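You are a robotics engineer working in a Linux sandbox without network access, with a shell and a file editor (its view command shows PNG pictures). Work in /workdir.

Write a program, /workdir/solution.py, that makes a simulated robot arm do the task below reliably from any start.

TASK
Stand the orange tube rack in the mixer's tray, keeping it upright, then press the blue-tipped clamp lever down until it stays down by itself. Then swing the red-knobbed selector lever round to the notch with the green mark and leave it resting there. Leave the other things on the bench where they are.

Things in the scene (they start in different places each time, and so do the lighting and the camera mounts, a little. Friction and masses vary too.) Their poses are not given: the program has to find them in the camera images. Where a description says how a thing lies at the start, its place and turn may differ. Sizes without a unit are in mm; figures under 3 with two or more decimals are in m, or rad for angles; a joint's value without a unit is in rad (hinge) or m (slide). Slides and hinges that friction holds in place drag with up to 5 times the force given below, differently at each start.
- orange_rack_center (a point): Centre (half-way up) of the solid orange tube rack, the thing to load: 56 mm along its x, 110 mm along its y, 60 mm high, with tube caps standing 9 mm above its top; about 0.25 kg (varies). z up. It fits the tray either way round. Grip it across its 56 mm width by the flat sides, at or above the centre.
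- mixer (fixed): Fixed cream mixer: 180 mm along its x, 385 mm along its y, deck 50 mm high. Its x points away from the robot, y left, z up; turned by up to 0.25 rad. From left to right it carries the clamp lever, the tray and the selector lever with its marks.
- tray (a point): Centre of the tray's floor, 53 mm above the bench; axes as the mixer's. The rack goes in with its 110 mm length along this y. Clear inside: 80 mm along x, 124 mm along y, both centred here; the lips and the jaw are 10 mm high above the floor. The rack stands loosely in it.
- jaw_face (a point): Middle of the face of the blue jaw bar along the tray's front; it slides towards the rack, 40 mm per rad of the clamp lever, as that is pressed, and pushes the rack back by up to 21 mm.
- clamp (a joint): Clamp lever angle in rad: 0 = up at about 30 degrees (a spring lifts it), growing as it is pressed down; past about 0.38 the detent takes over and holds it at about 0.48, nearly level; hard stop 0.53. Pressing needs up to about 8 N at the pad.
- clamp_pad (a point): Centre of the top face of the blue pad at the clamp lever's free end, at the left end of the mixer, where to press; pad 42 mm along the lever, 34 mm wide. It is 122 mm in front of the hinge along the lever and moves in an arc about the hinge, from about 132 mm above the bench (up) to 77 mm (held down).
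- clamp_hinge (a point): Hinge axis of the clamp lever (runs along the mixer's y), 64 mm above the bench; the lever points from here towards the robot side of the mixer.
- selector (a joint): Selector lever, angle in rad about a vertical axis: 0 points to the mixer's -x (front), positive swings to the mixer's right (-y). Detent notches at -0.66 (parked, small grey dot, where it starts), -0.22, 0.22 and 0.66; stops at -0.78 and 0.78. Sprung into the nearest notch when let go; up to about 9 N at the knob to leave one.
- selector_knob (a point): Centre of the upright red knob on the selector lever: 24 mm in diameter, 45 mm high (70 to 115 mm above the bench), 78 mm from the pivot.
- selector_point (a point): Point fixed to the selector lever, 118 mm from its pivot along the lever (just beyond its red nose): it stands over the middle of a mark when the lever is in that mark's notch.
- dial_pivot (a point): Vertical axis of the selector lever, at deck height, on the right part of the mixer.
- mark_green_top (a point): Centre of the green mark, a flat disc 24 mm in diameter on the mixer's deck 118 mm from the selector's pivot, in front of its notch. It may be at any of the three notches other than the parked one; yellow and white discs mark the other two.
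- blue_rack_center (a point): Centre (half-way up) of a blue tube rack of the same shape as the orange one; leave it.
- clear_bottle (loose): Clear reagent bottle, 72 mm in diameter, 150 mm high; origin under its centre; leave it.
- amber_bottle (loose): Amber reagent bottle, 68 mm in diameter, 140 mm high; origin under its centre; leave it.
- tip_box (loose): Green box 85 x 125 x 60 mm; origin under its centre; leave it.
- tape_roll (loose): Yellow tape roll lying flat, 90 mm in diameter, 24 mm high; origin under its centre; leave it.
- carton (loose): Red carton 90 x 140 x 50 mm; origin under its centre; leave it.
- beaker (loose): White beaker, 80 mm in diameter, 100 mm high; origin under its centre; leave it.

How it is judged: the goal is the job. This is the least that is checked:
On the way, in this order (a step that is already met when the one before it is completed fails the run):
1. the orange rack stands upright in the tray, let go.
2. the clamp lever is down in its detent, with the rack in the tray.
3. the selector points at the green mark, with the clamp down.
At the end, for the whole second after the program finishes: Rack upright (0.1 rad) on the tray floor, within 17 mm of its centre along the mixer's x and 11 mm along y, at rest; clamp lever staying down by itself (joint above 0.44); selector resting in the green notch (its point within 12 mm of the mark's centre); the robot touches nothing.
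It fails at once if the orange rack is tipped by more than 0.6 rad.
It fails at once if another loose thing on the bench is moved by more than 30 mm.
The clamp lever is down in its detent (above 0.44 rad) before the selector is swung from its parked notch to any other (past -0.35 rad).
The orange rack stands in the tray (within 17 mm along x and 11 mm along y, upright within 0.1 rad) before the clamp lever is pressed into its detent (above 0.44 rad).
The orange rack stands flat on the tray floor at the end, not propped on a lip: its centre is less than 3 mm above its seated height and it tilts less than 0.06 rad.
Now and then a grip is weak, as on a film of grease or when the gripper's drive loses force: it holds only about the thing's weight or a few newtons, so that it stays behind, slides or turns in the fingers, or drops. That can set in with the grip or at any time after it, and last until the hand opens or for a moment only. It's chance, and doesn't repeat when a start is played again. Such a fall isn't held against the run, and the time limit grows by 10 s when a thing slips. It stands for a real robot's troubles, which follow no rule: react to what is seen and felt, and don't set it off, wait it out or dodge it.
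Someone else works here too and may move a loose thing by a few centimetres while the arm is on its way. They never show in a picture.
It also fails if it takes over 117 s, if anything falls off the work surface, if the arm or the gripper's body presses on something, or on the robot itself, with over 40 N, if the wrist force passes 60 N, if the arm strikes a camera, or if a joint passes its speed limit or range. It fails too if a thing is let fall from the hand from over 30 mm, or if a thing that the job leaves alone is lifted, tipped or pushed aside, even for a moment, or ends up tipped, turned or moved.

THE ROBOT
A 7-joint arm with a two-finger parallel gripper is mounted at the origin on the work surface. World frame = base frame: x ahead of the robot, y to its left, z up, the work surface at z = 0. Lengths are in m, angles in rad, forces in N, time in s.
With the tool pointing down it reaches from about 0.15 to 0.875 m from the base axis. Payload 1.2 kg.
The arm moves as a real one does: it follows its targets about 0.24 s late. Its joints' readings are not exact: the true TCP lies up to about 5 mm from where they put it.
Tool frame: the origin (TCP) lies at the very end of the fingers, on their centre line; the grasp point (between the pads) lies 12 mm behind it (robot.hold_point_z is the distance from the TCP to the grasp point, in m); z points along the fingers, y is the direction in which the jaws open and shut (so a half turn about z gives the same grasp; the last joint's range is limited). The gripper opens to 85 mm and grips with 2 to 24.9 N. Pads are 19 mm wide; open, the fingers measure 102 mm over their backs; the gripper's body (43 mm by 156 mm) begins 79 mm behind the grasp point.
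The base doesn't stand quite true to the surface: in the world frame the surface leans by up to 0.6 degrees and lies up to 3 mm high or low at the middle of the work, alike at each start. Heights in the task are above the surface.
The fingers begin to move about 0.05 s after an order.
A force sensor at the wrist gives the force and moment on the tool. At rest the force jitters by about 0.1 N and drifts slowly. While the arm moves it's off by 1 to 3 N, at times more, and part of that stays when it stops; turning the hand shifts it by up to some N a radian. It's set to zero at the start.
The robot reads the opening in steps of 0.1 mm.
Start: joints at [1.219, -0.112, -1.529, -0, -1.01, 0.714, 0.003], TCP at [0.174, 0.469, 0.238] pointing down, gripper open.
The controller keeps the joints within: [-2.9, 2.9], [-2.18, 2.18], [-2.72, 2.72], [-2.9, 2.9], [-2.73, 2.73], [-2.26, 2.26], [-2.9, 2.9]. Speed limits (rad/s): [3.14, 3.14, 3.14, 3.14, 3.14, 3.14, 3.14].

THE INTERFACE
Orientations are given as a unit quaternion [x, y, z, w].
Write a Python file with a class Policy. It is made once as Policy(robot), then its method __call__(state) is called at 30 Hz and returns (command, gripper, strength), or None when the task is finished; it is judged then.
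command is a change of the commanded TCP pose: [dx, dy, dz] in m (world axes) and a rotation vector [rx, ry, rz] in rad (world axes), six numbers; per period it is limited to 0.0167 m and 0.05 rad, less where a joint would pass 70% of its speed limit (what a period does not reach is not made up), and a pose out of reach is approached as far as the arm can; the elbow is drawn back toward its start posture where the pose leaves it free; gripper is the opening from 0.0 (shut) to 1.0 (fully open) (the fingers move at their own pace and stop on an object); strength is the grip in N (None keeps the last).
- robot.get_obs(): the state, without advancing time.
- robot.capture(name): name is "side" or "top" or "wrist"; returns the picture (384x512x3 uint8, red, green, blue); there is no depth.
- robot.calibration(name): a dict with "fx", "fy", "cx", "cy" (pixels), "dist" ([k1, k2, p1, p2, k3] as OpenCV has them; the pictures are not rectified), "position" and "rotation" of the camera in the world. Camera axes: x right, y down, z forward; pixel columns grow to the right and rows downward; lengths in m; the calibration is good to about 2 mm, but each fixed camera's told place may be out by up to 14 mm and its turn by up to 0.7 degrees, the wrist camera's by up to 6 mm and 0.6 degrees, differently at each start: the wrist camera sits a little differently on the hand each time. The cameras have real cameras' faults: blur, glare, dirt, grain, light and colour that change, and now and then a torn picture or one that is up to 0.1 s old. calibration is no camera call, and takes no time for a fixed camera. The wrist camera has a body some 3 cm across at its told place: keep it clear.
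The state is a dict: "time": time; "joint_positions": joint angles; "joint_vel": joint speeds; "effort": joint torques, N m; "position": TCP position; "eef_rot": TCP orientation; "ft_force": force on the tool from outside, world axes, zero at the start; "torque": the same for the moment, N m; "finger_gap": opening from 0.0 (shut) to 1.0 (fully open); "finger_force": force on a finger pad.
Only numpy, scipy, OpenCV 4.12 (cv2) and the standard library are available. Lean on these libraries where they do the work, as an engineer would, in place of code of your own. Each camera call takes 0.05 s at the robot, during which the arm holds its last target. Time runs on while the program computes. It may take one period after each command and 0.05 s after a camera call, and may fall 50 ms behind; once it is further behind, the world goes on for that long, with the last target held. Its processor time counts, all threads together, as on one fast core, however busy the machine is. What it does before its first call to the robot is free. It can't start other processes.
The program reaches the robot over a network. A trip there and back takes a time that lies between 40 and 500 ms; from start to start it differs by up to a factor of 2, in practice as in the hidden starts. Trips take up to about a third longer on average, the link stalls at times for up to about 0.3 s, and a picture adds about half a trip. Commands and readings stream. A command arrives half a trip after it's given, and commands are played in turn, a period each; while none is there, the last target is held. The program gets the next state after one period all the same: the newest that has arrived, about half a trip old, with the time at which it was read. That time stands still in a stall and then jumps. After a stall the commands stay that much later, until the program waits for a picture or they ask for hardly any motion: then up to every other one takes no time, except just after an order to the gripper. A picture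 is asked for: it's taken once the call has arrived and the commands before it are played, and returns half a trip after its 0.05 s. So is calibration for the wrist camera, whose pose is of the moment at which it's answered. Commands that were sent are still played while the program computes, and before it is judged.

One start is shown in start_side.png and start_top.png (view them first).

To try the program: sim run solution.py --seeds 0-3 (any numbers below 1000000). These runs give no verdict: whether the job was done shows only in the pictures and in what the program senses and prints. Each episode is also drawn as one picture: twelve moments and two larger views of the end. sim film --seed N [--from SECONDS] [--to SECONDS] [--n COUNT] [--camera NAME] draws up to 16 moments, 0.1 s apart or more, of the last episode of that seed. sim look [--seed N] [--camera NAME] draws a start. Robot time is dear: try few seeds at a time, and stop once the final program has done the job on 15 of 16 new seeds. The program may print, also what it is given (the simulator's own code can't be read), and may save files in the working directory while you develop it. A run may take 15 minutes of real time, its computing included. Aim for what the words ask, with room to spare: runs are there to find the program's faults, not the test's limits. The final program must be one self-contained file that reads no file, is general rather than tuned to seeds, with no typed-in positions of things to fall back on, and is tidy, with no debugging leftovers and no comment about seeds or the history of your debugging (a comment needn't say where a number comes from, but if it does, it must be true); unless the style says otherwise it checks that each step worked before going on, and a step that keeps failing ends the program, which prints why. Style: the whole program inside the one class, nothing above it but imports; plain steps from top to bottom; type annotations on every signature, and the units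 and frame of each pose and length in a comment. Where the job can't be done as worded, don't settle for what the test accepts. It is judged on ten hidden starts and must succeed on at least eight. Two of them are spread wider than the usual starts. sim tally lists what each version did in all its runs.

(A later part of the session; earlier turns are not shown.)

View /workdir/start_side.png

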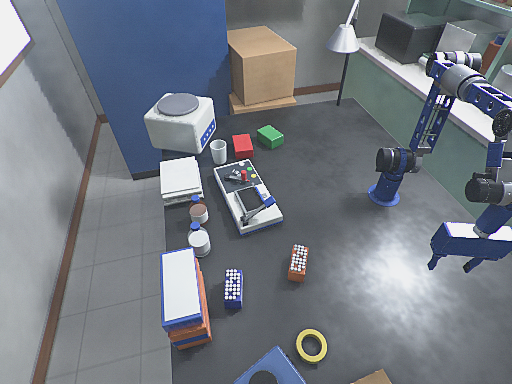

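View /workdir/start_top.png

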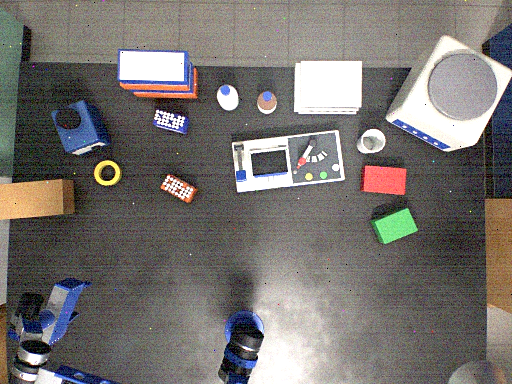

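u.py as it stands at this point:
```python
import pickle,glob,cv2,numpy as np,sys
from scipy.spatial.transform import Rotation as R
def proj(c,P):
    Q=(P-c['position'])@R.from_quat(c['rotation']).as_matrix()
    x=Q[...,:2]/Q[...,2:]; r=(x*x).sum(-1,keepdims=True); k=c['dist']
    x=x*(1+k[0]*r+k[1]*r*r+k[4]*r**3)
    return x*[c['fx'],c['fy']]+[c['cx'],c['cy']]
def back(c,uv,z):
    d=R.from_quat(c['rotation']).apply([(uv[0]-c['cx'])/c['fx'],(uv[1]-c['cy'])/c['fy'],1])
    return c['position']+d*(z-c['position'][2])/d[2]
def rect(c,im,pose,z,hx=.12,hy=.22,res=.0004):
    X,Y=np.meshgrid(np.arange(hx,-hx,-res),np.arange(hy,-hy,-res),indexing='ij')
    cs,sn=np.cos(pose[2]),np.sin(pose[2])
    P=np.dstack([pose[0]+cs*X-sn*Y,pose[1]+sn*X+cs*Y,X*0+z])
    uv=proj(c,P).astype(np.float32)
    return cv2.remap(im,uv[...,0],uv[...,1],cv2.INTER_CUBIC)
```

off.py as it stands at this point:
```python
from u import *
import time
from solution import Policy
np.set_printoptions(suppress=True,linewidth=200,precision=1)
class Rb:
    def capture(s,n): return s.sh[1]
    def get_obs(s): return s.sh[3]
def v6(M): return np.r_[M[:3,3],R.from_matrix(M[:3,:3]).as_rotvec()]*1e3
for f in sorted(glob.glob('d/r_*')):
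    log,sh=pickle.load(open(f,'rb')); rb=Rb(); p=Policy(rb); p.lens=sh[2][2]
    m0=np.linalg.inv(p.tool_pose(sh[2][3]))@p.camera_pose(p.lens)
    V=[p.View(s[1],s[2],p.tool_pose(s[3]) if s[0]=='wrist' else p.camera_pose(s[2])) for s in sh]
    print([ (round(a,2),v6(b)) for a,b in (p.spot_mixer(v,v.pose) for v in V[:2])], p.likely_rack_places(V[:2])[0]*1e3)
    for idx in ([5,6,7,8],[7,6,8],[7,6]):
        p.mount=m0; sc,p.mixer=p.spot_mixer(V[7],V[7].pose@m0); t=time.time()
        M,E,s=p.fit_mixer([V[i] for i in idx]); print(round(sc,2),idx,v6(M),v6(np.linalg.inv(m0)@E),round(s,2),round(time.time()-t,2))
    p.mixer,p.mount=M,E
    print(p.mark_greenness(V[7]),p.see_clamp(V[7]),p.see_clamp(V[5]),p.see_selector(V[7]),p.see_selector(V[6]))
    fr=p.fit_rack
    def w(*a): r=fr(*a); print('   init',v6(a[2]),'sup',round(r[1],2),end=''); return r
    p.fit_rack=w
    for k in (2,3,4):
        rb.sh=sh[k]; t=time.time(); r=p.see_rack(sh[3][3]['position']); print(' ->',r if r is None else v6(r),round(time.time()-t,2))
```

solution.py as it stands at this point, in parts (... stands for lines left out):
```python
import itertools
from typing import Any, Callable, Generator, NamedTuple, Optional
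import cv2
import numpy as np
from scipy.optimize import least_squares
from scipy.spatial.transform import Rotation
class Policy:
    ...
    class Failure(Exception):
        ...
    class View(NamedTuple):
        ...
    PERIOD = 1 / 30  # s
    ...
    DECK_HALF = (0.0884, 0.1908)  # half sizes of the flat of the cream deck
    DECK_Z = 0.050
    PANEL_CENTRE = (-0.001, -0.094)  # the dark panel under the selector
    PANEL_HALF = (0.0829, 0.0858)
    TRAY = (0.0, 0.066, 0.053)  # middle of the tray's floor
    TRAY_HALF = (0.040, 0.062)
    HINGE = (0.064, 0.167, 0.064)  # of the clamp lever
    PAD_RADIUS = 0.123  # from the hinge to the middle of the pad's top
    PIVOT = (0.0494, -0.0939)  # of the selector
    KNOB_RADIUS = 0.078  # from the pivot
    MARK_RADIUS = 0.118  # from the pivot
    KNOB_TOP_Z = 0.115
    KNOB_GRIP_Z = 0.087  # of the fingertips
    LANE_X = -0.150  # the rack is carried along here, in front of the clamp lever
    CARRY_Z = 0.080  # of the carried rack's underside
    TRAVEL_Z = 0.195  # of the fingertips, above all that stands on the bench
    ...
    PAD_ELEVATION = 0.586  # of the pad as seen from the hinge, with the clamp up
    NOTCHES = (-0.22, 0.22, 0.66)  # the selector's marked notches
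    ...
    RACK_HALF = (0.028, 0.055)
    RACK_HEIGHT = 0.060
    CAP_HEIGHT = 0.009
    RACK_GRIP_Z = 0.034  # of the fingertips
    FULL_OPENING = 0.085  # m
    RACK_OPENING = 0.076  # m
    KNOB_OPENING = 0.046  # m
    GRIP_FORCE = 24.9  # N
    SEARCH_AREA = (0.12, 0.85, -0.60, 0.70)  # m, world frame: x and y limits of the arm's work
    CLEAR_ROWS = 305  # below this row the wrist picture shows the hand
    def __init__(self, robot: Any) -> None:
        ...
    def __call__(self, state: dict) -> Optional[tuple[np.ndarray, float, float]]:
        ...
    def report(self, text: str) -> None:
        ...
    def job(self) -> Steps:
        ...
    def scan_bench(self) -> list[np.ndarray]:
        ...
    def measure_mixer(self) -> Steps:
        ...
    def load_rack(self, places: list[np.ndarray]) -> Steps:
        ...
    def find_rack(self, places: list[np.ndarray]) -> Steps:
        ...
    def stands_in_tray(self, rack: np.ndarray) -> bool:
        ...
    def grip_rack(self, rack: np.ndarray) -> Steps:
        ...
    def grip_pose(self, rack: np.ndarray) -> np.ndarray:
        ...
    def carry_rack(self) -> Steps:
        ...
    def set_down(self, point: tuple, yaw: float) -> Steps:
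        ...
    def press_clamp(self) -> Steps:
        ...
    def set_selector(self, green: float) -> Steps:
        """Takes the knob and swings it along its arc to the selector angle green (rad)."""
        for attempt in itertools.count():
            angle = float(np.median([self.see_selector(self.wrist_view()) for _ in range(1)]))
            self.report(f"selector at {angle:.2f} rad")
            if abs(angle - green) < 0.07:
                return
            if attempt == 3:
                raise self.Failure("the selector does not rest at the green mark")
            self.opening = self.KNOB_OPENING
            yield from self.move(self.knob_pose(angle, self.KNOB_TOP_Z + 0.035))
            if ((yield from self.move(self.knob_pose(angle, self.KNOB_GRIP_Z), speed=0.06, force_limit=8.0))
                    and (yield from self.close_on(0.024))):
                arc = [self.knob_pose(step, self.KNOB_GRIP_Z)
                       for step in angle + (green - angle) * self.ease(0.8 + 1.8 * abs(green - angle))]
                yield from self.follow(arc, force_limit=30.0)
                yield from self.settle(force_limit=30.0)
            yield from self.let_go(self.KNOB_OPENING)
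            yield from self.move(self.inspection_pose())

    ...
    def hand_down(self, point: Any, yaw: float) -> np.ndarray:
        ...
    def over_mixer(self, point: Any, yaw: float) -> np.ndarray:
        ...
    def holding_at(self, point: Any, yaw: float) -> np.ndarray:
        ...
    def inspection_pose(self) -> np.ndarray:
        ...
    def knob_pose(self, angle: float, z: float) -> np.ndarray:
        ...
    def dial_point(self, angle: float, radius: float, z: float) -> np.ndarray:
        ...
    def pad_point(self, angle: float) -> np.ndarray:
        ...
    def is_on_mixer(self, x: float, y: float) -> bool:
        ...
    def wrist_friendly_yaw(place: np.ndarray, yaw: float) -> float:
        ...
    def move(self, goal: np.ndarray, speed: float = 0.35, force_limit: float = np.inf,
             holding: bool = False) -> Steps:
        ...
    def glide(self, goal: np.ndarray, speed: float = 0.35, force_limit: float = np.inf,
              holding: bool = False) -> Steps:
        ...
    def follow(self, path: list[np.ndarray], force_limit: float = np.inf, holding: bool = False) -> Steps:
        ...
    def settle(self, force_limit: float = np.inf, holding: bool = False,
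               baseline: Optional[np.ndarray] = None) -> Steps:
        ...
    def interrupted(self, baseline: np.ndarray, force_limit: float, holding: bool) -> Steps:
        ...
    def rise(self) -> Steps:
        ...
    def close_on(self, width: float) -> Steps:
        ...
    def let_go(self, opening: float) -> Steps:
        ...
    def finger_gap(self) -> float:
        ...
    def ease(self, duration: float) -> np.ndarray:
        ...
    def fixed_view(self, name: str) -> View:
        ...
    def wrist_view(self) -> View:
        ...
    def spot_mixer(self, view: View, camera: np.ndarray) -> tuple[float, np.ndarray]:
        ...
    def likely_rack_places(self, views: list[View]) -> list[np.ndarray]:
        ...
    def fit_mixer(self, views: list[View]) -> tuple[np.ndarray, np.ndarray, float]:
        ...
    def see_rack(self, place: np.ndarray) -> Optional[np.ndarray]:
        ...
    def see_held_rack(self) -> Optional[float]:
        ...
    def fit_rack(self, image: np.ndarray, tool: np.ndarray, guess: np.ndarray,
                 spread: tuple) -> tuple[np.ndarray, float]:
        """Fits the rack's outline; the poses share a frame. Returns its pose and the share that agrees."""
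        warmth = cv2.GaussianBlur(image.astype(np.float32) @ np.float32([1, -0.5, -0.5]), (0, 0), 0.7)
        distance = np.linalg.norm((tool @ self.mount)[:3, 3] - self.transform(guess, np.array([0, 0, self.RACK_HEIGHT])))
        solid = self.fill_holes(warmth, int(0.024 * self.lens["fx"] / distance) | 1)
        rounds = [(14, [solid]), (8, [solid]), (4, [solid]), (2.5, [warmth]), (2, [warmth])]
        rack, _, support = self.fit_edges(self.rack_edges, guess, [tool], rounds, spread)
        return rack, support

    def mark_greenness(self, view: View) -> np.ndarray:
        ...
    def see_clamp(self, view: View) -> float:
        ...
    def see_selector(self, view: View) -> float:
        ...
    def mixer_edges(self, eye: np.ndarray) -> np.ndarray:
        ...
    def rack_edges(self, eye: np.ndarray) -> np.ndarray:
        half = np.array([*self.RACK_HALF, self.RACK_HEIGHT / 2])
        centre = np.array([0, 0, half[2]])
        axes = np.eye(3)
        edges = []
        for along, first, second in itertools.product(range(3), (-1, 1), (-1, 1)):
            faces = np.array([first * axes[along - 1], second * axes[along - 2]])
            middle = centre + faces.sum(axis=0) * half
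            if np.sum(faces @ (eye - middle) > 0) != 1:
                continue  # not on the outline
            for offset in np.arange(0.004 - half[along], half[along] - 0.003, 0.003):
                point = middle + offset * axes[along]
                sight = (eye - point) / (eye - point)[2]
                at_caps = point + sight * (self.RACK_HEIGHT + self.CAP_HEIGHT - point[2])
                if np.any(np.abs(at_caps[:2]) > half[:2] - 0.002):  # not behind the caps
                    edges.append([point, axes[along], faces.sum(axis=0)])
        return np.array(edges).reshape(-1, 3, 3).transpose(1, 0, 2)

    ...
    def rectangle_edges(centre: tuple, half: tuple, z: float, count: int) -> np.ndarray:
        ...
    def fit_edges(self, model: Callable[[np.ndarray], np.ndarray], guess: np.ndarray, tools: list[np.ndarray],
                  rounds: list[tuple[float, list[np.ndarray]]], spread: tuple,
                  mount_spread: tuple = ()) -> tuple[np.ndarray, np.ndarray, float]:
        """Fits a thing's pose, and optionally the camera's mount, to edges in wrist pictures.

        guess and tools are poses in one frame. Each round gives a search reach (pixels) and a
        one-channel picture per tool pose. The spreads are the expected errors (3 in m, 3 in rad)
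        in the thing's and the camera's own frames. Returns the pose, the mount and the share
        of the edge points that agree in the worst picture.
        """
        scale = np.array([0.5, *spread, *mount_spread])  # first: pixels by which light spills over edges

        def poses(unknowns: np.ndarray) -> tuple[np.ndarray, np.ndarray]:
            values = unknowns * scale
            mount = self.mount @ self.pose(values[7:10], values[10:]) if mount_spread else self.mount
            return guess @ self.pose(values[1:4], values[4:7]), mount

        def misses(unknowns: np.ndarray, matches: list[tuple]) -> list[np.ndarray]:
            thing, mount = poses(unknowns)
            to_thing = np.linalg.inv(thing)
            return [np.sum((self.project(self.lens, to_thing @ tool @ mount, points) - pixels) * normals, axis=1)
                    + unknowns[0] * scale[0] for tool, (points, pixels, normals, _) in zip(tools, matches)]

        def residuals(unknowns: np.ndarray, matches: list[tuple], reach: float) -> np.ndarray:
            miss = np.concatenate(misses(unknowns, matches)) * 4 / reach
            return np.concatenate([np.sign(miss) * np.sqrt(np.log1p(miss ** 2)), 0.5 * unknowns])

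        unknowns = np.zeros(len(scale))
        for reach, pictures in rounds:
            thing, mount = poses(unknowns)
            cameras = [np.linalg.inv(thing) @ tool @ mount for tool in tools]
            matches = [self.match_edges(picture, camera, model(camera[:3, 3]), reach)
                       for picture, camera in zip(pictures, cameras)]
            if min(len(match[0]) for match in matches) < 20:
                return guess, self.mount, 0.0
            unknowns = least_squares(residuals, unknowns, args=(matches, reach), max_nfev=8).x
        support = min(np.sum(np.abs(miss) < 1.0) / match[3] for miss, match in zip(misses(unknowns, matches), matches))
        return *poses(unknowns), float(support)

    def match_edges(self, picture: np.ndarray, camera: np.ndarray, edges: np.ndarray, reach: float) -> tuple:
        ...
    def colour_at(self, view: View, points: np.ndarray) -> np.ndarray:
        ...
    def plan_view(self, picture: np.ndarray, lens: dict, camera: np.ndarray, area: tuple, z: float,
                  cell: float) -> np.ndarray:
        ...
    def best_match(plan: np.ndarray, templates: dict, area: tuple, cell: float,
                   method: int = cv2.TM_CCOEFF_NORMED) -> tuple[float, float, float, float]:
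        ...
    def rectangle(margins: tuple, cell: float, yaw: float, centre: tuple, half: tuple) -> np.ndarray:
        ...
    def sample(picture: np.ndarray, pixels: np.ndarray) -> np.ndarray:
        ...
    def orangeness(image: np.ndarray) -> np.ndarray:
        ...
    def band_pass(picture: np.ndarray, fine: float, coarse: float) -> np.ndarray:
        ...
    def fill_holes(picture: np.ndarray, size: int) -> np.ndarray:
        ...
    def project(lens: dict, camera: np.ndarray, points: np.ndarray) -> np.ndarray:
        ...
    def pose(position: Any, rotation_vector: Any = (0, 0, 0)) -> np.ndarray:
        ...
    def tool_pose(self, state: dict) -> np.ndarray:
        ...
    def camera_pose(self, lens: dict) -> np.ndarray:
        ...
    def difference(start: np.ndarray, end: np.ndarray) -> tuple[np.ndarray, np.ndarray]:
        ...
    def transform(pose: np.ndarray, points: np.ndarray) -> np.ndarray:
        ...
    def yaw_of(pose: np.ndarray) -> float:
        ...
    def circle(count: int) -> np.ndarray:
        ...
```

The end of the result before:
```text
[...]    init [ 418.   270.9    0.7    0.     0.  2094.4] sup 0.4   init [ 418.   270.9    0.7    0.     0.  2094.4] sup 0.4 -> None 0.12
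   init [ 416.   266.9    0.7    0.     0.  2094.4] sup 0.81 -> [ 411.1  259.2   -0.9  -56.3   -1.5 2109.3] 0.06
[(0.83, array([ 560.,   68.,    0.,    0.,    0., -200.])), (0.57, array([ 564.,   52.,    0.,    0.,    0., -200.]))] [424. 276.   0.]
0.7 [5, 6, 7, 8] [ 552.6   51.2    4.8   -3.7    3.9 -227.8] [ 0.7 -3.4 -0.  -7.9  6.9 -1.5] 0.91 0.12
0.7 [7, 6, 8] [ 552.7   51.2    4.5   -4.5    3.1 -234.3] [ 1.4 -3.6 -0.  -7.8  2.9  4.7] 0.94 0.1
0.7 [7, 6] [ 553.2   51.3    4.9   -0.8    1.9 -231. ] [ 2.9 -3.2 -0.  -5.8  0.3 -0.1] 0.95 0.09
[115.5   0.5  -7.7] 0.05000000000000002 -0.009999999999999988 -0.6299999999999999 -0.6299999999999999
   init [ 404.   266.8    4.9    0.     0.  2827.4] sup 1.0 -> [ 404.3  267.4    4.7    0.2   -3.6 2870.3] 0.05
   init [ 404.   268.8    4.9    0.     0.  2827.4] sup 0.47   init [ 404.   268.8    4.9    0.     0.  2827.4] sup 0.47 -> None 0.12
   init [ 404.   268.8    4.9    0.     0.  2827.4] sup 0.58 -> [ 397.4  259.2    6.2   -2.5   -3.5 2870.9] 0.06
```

```bash
cd /workdir; cat > viz.py <<'E'
from u import *
def draw(p,image,tool,rack,sc=4,W=70):
    cam=np.linalg.inv(rack)@tool@p.mount
    e=p.rack_edges(cam[:3,3]); uv=p.project(p.lens,cam,e[0]); c=np.clip(uv.mean(0).astype(int),W,[512-W,384-W])
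    w=image.astype(np.float32)@np.float32([1,-.5,-.5]); o=[]
    for im in (image[...,::-1],np.dstack([np.clip(p.fill_holes(cv2.GaussianBlur(w,(0,0),.7),23)*1.5+40,0,255).astype(np.uint8)]*3)):
        im=cv2.resize(im[c[1]-W:c[1]+W,c[0]-W:c[0]+W],None,fx=sc,fy=sc,interpolation=cv2.INTER_CUBIC)
        for q in uv: cv2.circle(im,tuple(np.round((q-c+W+.5)*sc-.5).astype(int).tolist()),1,(0,255,0),-1)
        o.append(im)
    return np.vstack(o)
E
sed -i 's/^import time/import time,viz;out=[]/; s/r=fr(\*a); print/r=fr(*a); out.append(viz.draw(p,a[0],a[1],r[0],3,60)); print/' off.py; echo "
out+=[out[0]*0]*(-len(out)%5);cv2.imwrite('d/a.png',np.vstack([np.hstack(out[i:i+5]) for i in range(0,len(out),5)]))" >> off.py; python3 off.py >/dev/null
```

View /workdir/d/a.png

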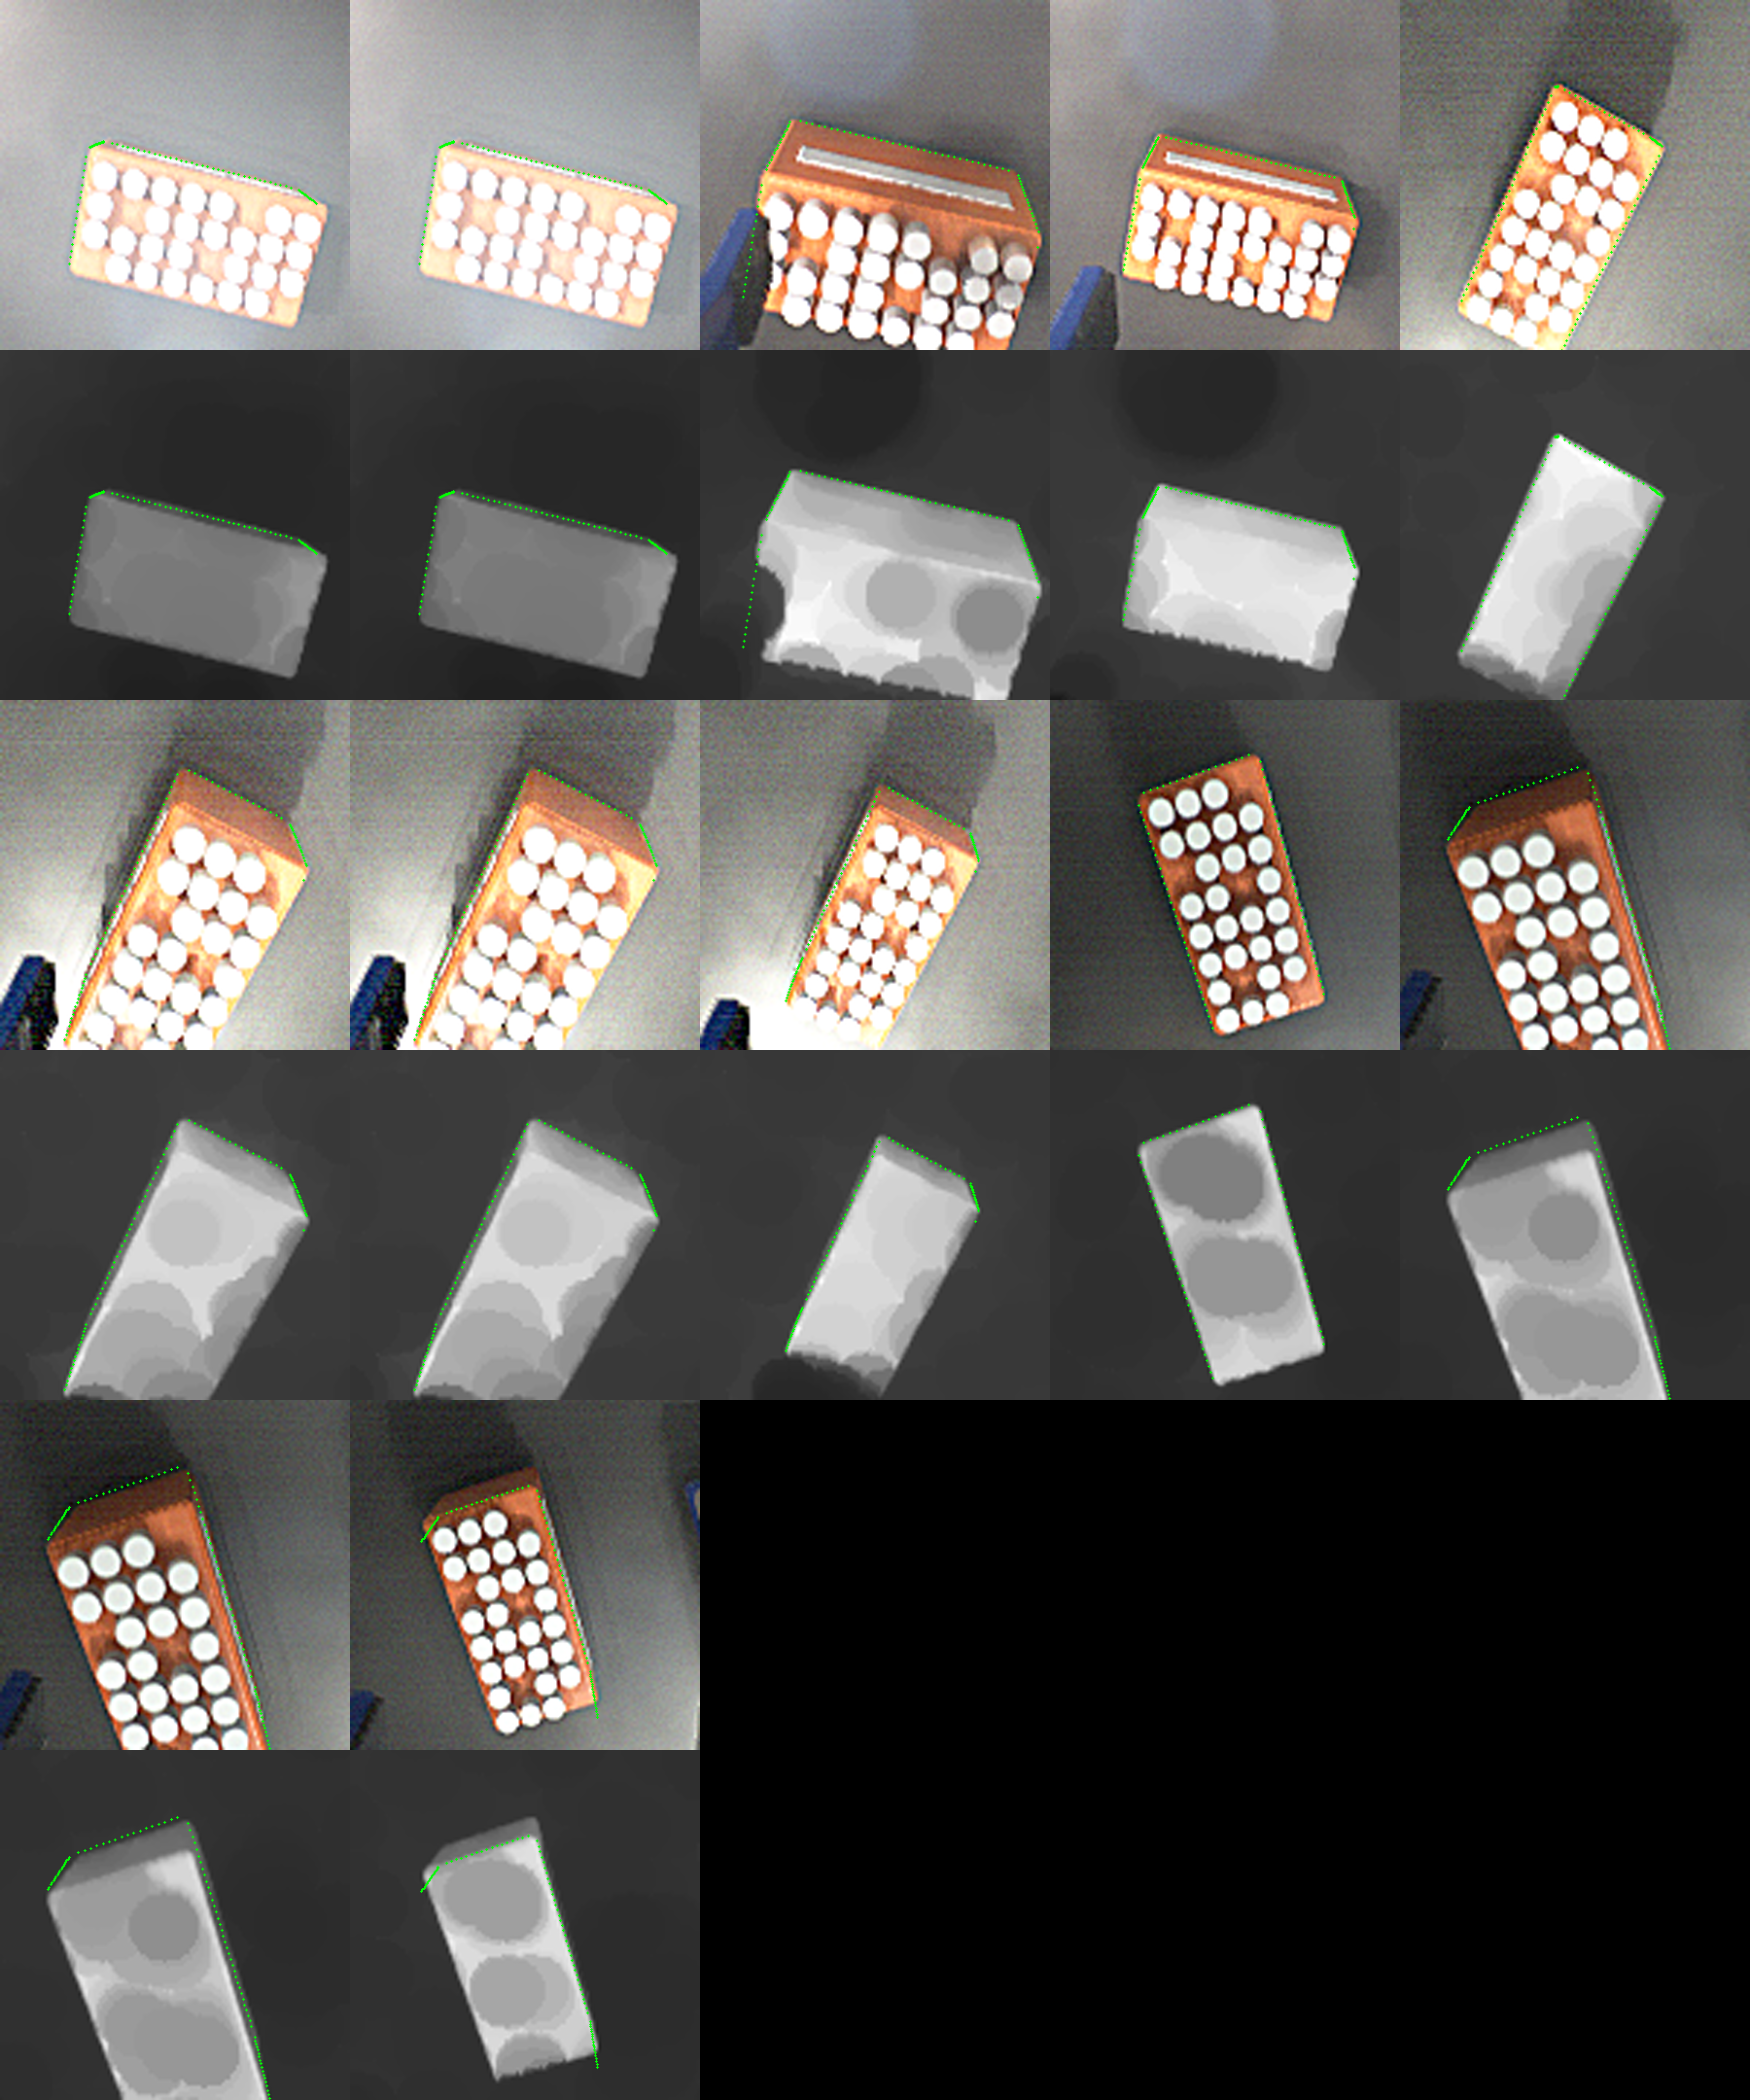

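```bash
cd /workdir; python3 - <<'E'
s=open('solution.py').read()
a=s.index("            for offset in np.arange(0.004 - half[along]"); b=s.index("        return np.array(edges).reshape(-1, 3, 3)")
s=s[:a]+'''            sight = (eye - middle) / np.linalg.norm(eye - middle)
            count = int(2 * half[along] * np.linalg.norm(np.cross(sight, axes[along])) / 0.003)
            for offset in np.linspace(0.004 - half[along], half[along] - 0.004, count):
                point = middle + offset * axes[along]
                at_caps = point + (eye - point) * (self.RACK_HEIGHT + self.CAP_HEIGHT - point[2]) / (eye - point)[2]
                if np.any(np.abs(at_caps[:2]) > half[:2] - 0.005):  # not far behind the caps
                    edges.append([point, axes[along], faces.sum(axis=0)])
'''+s[b:]
a=s.index("        warmth = cv2.Gauss"); b=s.index("        rack, _, support = self.fit_edges(self.rack_edges")
s=s[:a]+'''        red, green, blue = cv2.split(cv2.GaussianBlur(image.astype(np.float32), (0, 0), 0.7))
        warmth = red - (green + blue) / 2
        top = self.transform(guess, np.array([0, 0, self.RACK_HEIGHT]))
        cap_size = int(0.022 * self.lens["fx"] / np.linalg.norm((tool @ self.mount)[:3, 3] - top)) | 1  # pixels
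        solid = self.fill_holes(np.maximum(warmth, 0), cap_size)
        shadeless = self.fill_holes(np.clip(200 * warmth / (red + 30), 0, 80), cap_size)
        rounds = [(14, [shadeless]), (8, [shadeless]), (4, [shadeless]), (2, [solid]), (2, [solid])]
'''+s[b:]
s=s.replace("np.abs(miss) < 1.0","np.abs(miss) < 1.2").replace("0.5 * unknowns]","unknowns]")
s=s.replace("angle = float(np.median([self.see_selector(self.wrist_view()) for _ in range(1)]))","angle = self.see_selector(self.wrist_view())")
open('solution.py','w').write(s)
E
python3 off.py
```

View /workdir/d/a.png

```text
[(0.77, array([ 604., -120.,    0.,    0.,    0.,  120.])), (0.63, array([600., -92.,   0.,   0.,   0., 160.]))] [404. 444.   0.]
0.67 [5, 6, 7, 8] [ 593.7 -130.     6.2   -3.7    3.6  138.3] [-2.3 -0.6  0.1 -6.3 -0.8 -3. ] 0.53 0.14
0.67 [7, 6, 8] [ 593.8 -129.8    6.    -3.     1.9  133.1] [-1.5 -1.7  0.  -9.2 -4.6  2.2] 0.95 0.1
0.67 [7, 6] [ 593.6 -130.1    6.3    0.4    0.1  136.7] [-1.3  0.2  0.1 -4.5 -4.3 -1.3] 0.95 0.08
[107.2  -5.7  -3.4] 1.3877787807814457e-17 0.05000000000000002 -0.6399999999999999 -0.6399999999999999
   init [388.  420.8   6.3   0.    0.  733. ] sup 0.99 -> [387.9 419.7   7.3   2.4  -2.3 765.1] 0.08
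   init [376.  416.8   6.3   0.    0.  628.3] sup 0.87 -> [365.7 408.1   4.8   0.9  -3.6 769.2] 0.08
   init [376.  416.8   6.3   0.    0.  628.3] sup 1.0 -> [366.1 408.3   4.8  -0.2  -2.1 766.6] 0.07
[(0.68, array([ 480., -208.,    0.,    0.,    0., -240.])), (0.68, array([ 512., -212.,    0.,    0.,    0., -240.]))] [432. 280.   0.]
0.77 [5, 6, 7, 8] [ 496.8 -209.9    0.9   -5.6    7.3 -242.5] [-1.2 -7.3 -0.1 -4.8 -6.6  2.7] 0.88 0.13
0.77 [7, 6, 8] [ 497.1 -210.1    0.8   -4.9    5.  -249.1] [-0.9 -7.7 -0.1 -5.4 -9.   8.9] 0.94 0.1
0.77 [7, 6] [ 496.5 -210.4    1.1   -3.7    4.3 -237.4] [-1.3 -6.3 -0.1 -3.2 -4.3 -1.9] 0.94 0.07
[  0.    0.  110.7] 0.04000000000000002 0.030000000000000027 -0.6299999999999999 -0.6499999999999999
   init [ 412.   262.9    1.1    0.     0.  2094.4] sup 0.93 -> [ 411.3  261.6    2.6   -2.3   -5.1 2104.1] 0.07
   init [ 418.   270.9    1.1    0.     0.  2094.4] sup 0.84 -> [ 411.3  259.6   -3.7  -17.3    4.7 2098.6] 0.08
   init [ 416.   266.9    1.1    0.     0.  2094.4] sup 0.86 -> [ 410.2  257.4  -14.3    7.    -3.6 2107.8] 0.08
[(0.83, array([ 560.,   68.,    0.,    0.,    0., -200.])), (0.57, array([ 564.,   52.,    0.,    0.,    0., -200.]))] [424. 276.   0.]
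0.7 [5, 6, 7, 8] [ 552.6   51.2    4.8   -3.8    2.9 -227.9] [ 0.7 -3.3 -0.  -7.5  6.9 -1.3] 0.91 0.13
0.7 [7, 6, 8] [ 552.7   51.2    4.4   -4.2    2.7 -233.7] [ 1.5 -3.3 -0.  -7.1  2.8  4.2] 0.95 0.11
0.7 [7, 6] [ 553.3   51.3    5.    -0.1    1.1 -231.1] [ 3.1 -2.5  0.  -3.7 -0.3 -0.2] 0.95 0.08
[115.7   0.5  -7.7] 0.05000000000000002 -0.009999999999999988 -0.6299999999999999 -0.6299999999999999
   init [ 404.   266.8    5.     0.     0.  2827.4] sup 0.98 -> [ 404.5  267.2    6.    -0.8   -1.1 2870.4] 0.07
   init [ 404.   268.8    5.     0.     0.  2827.4] sup 0.94 -> [ 402.6  266.1    1.8   -7.7   -9.5 2870.4] 0.08
   init [ 404.   268.8    5.     0.     0.  2827.4] sup 0.9 -> [ 402.4  268.6    6.5   19.2   -5.5 2871.4] 0.07
```

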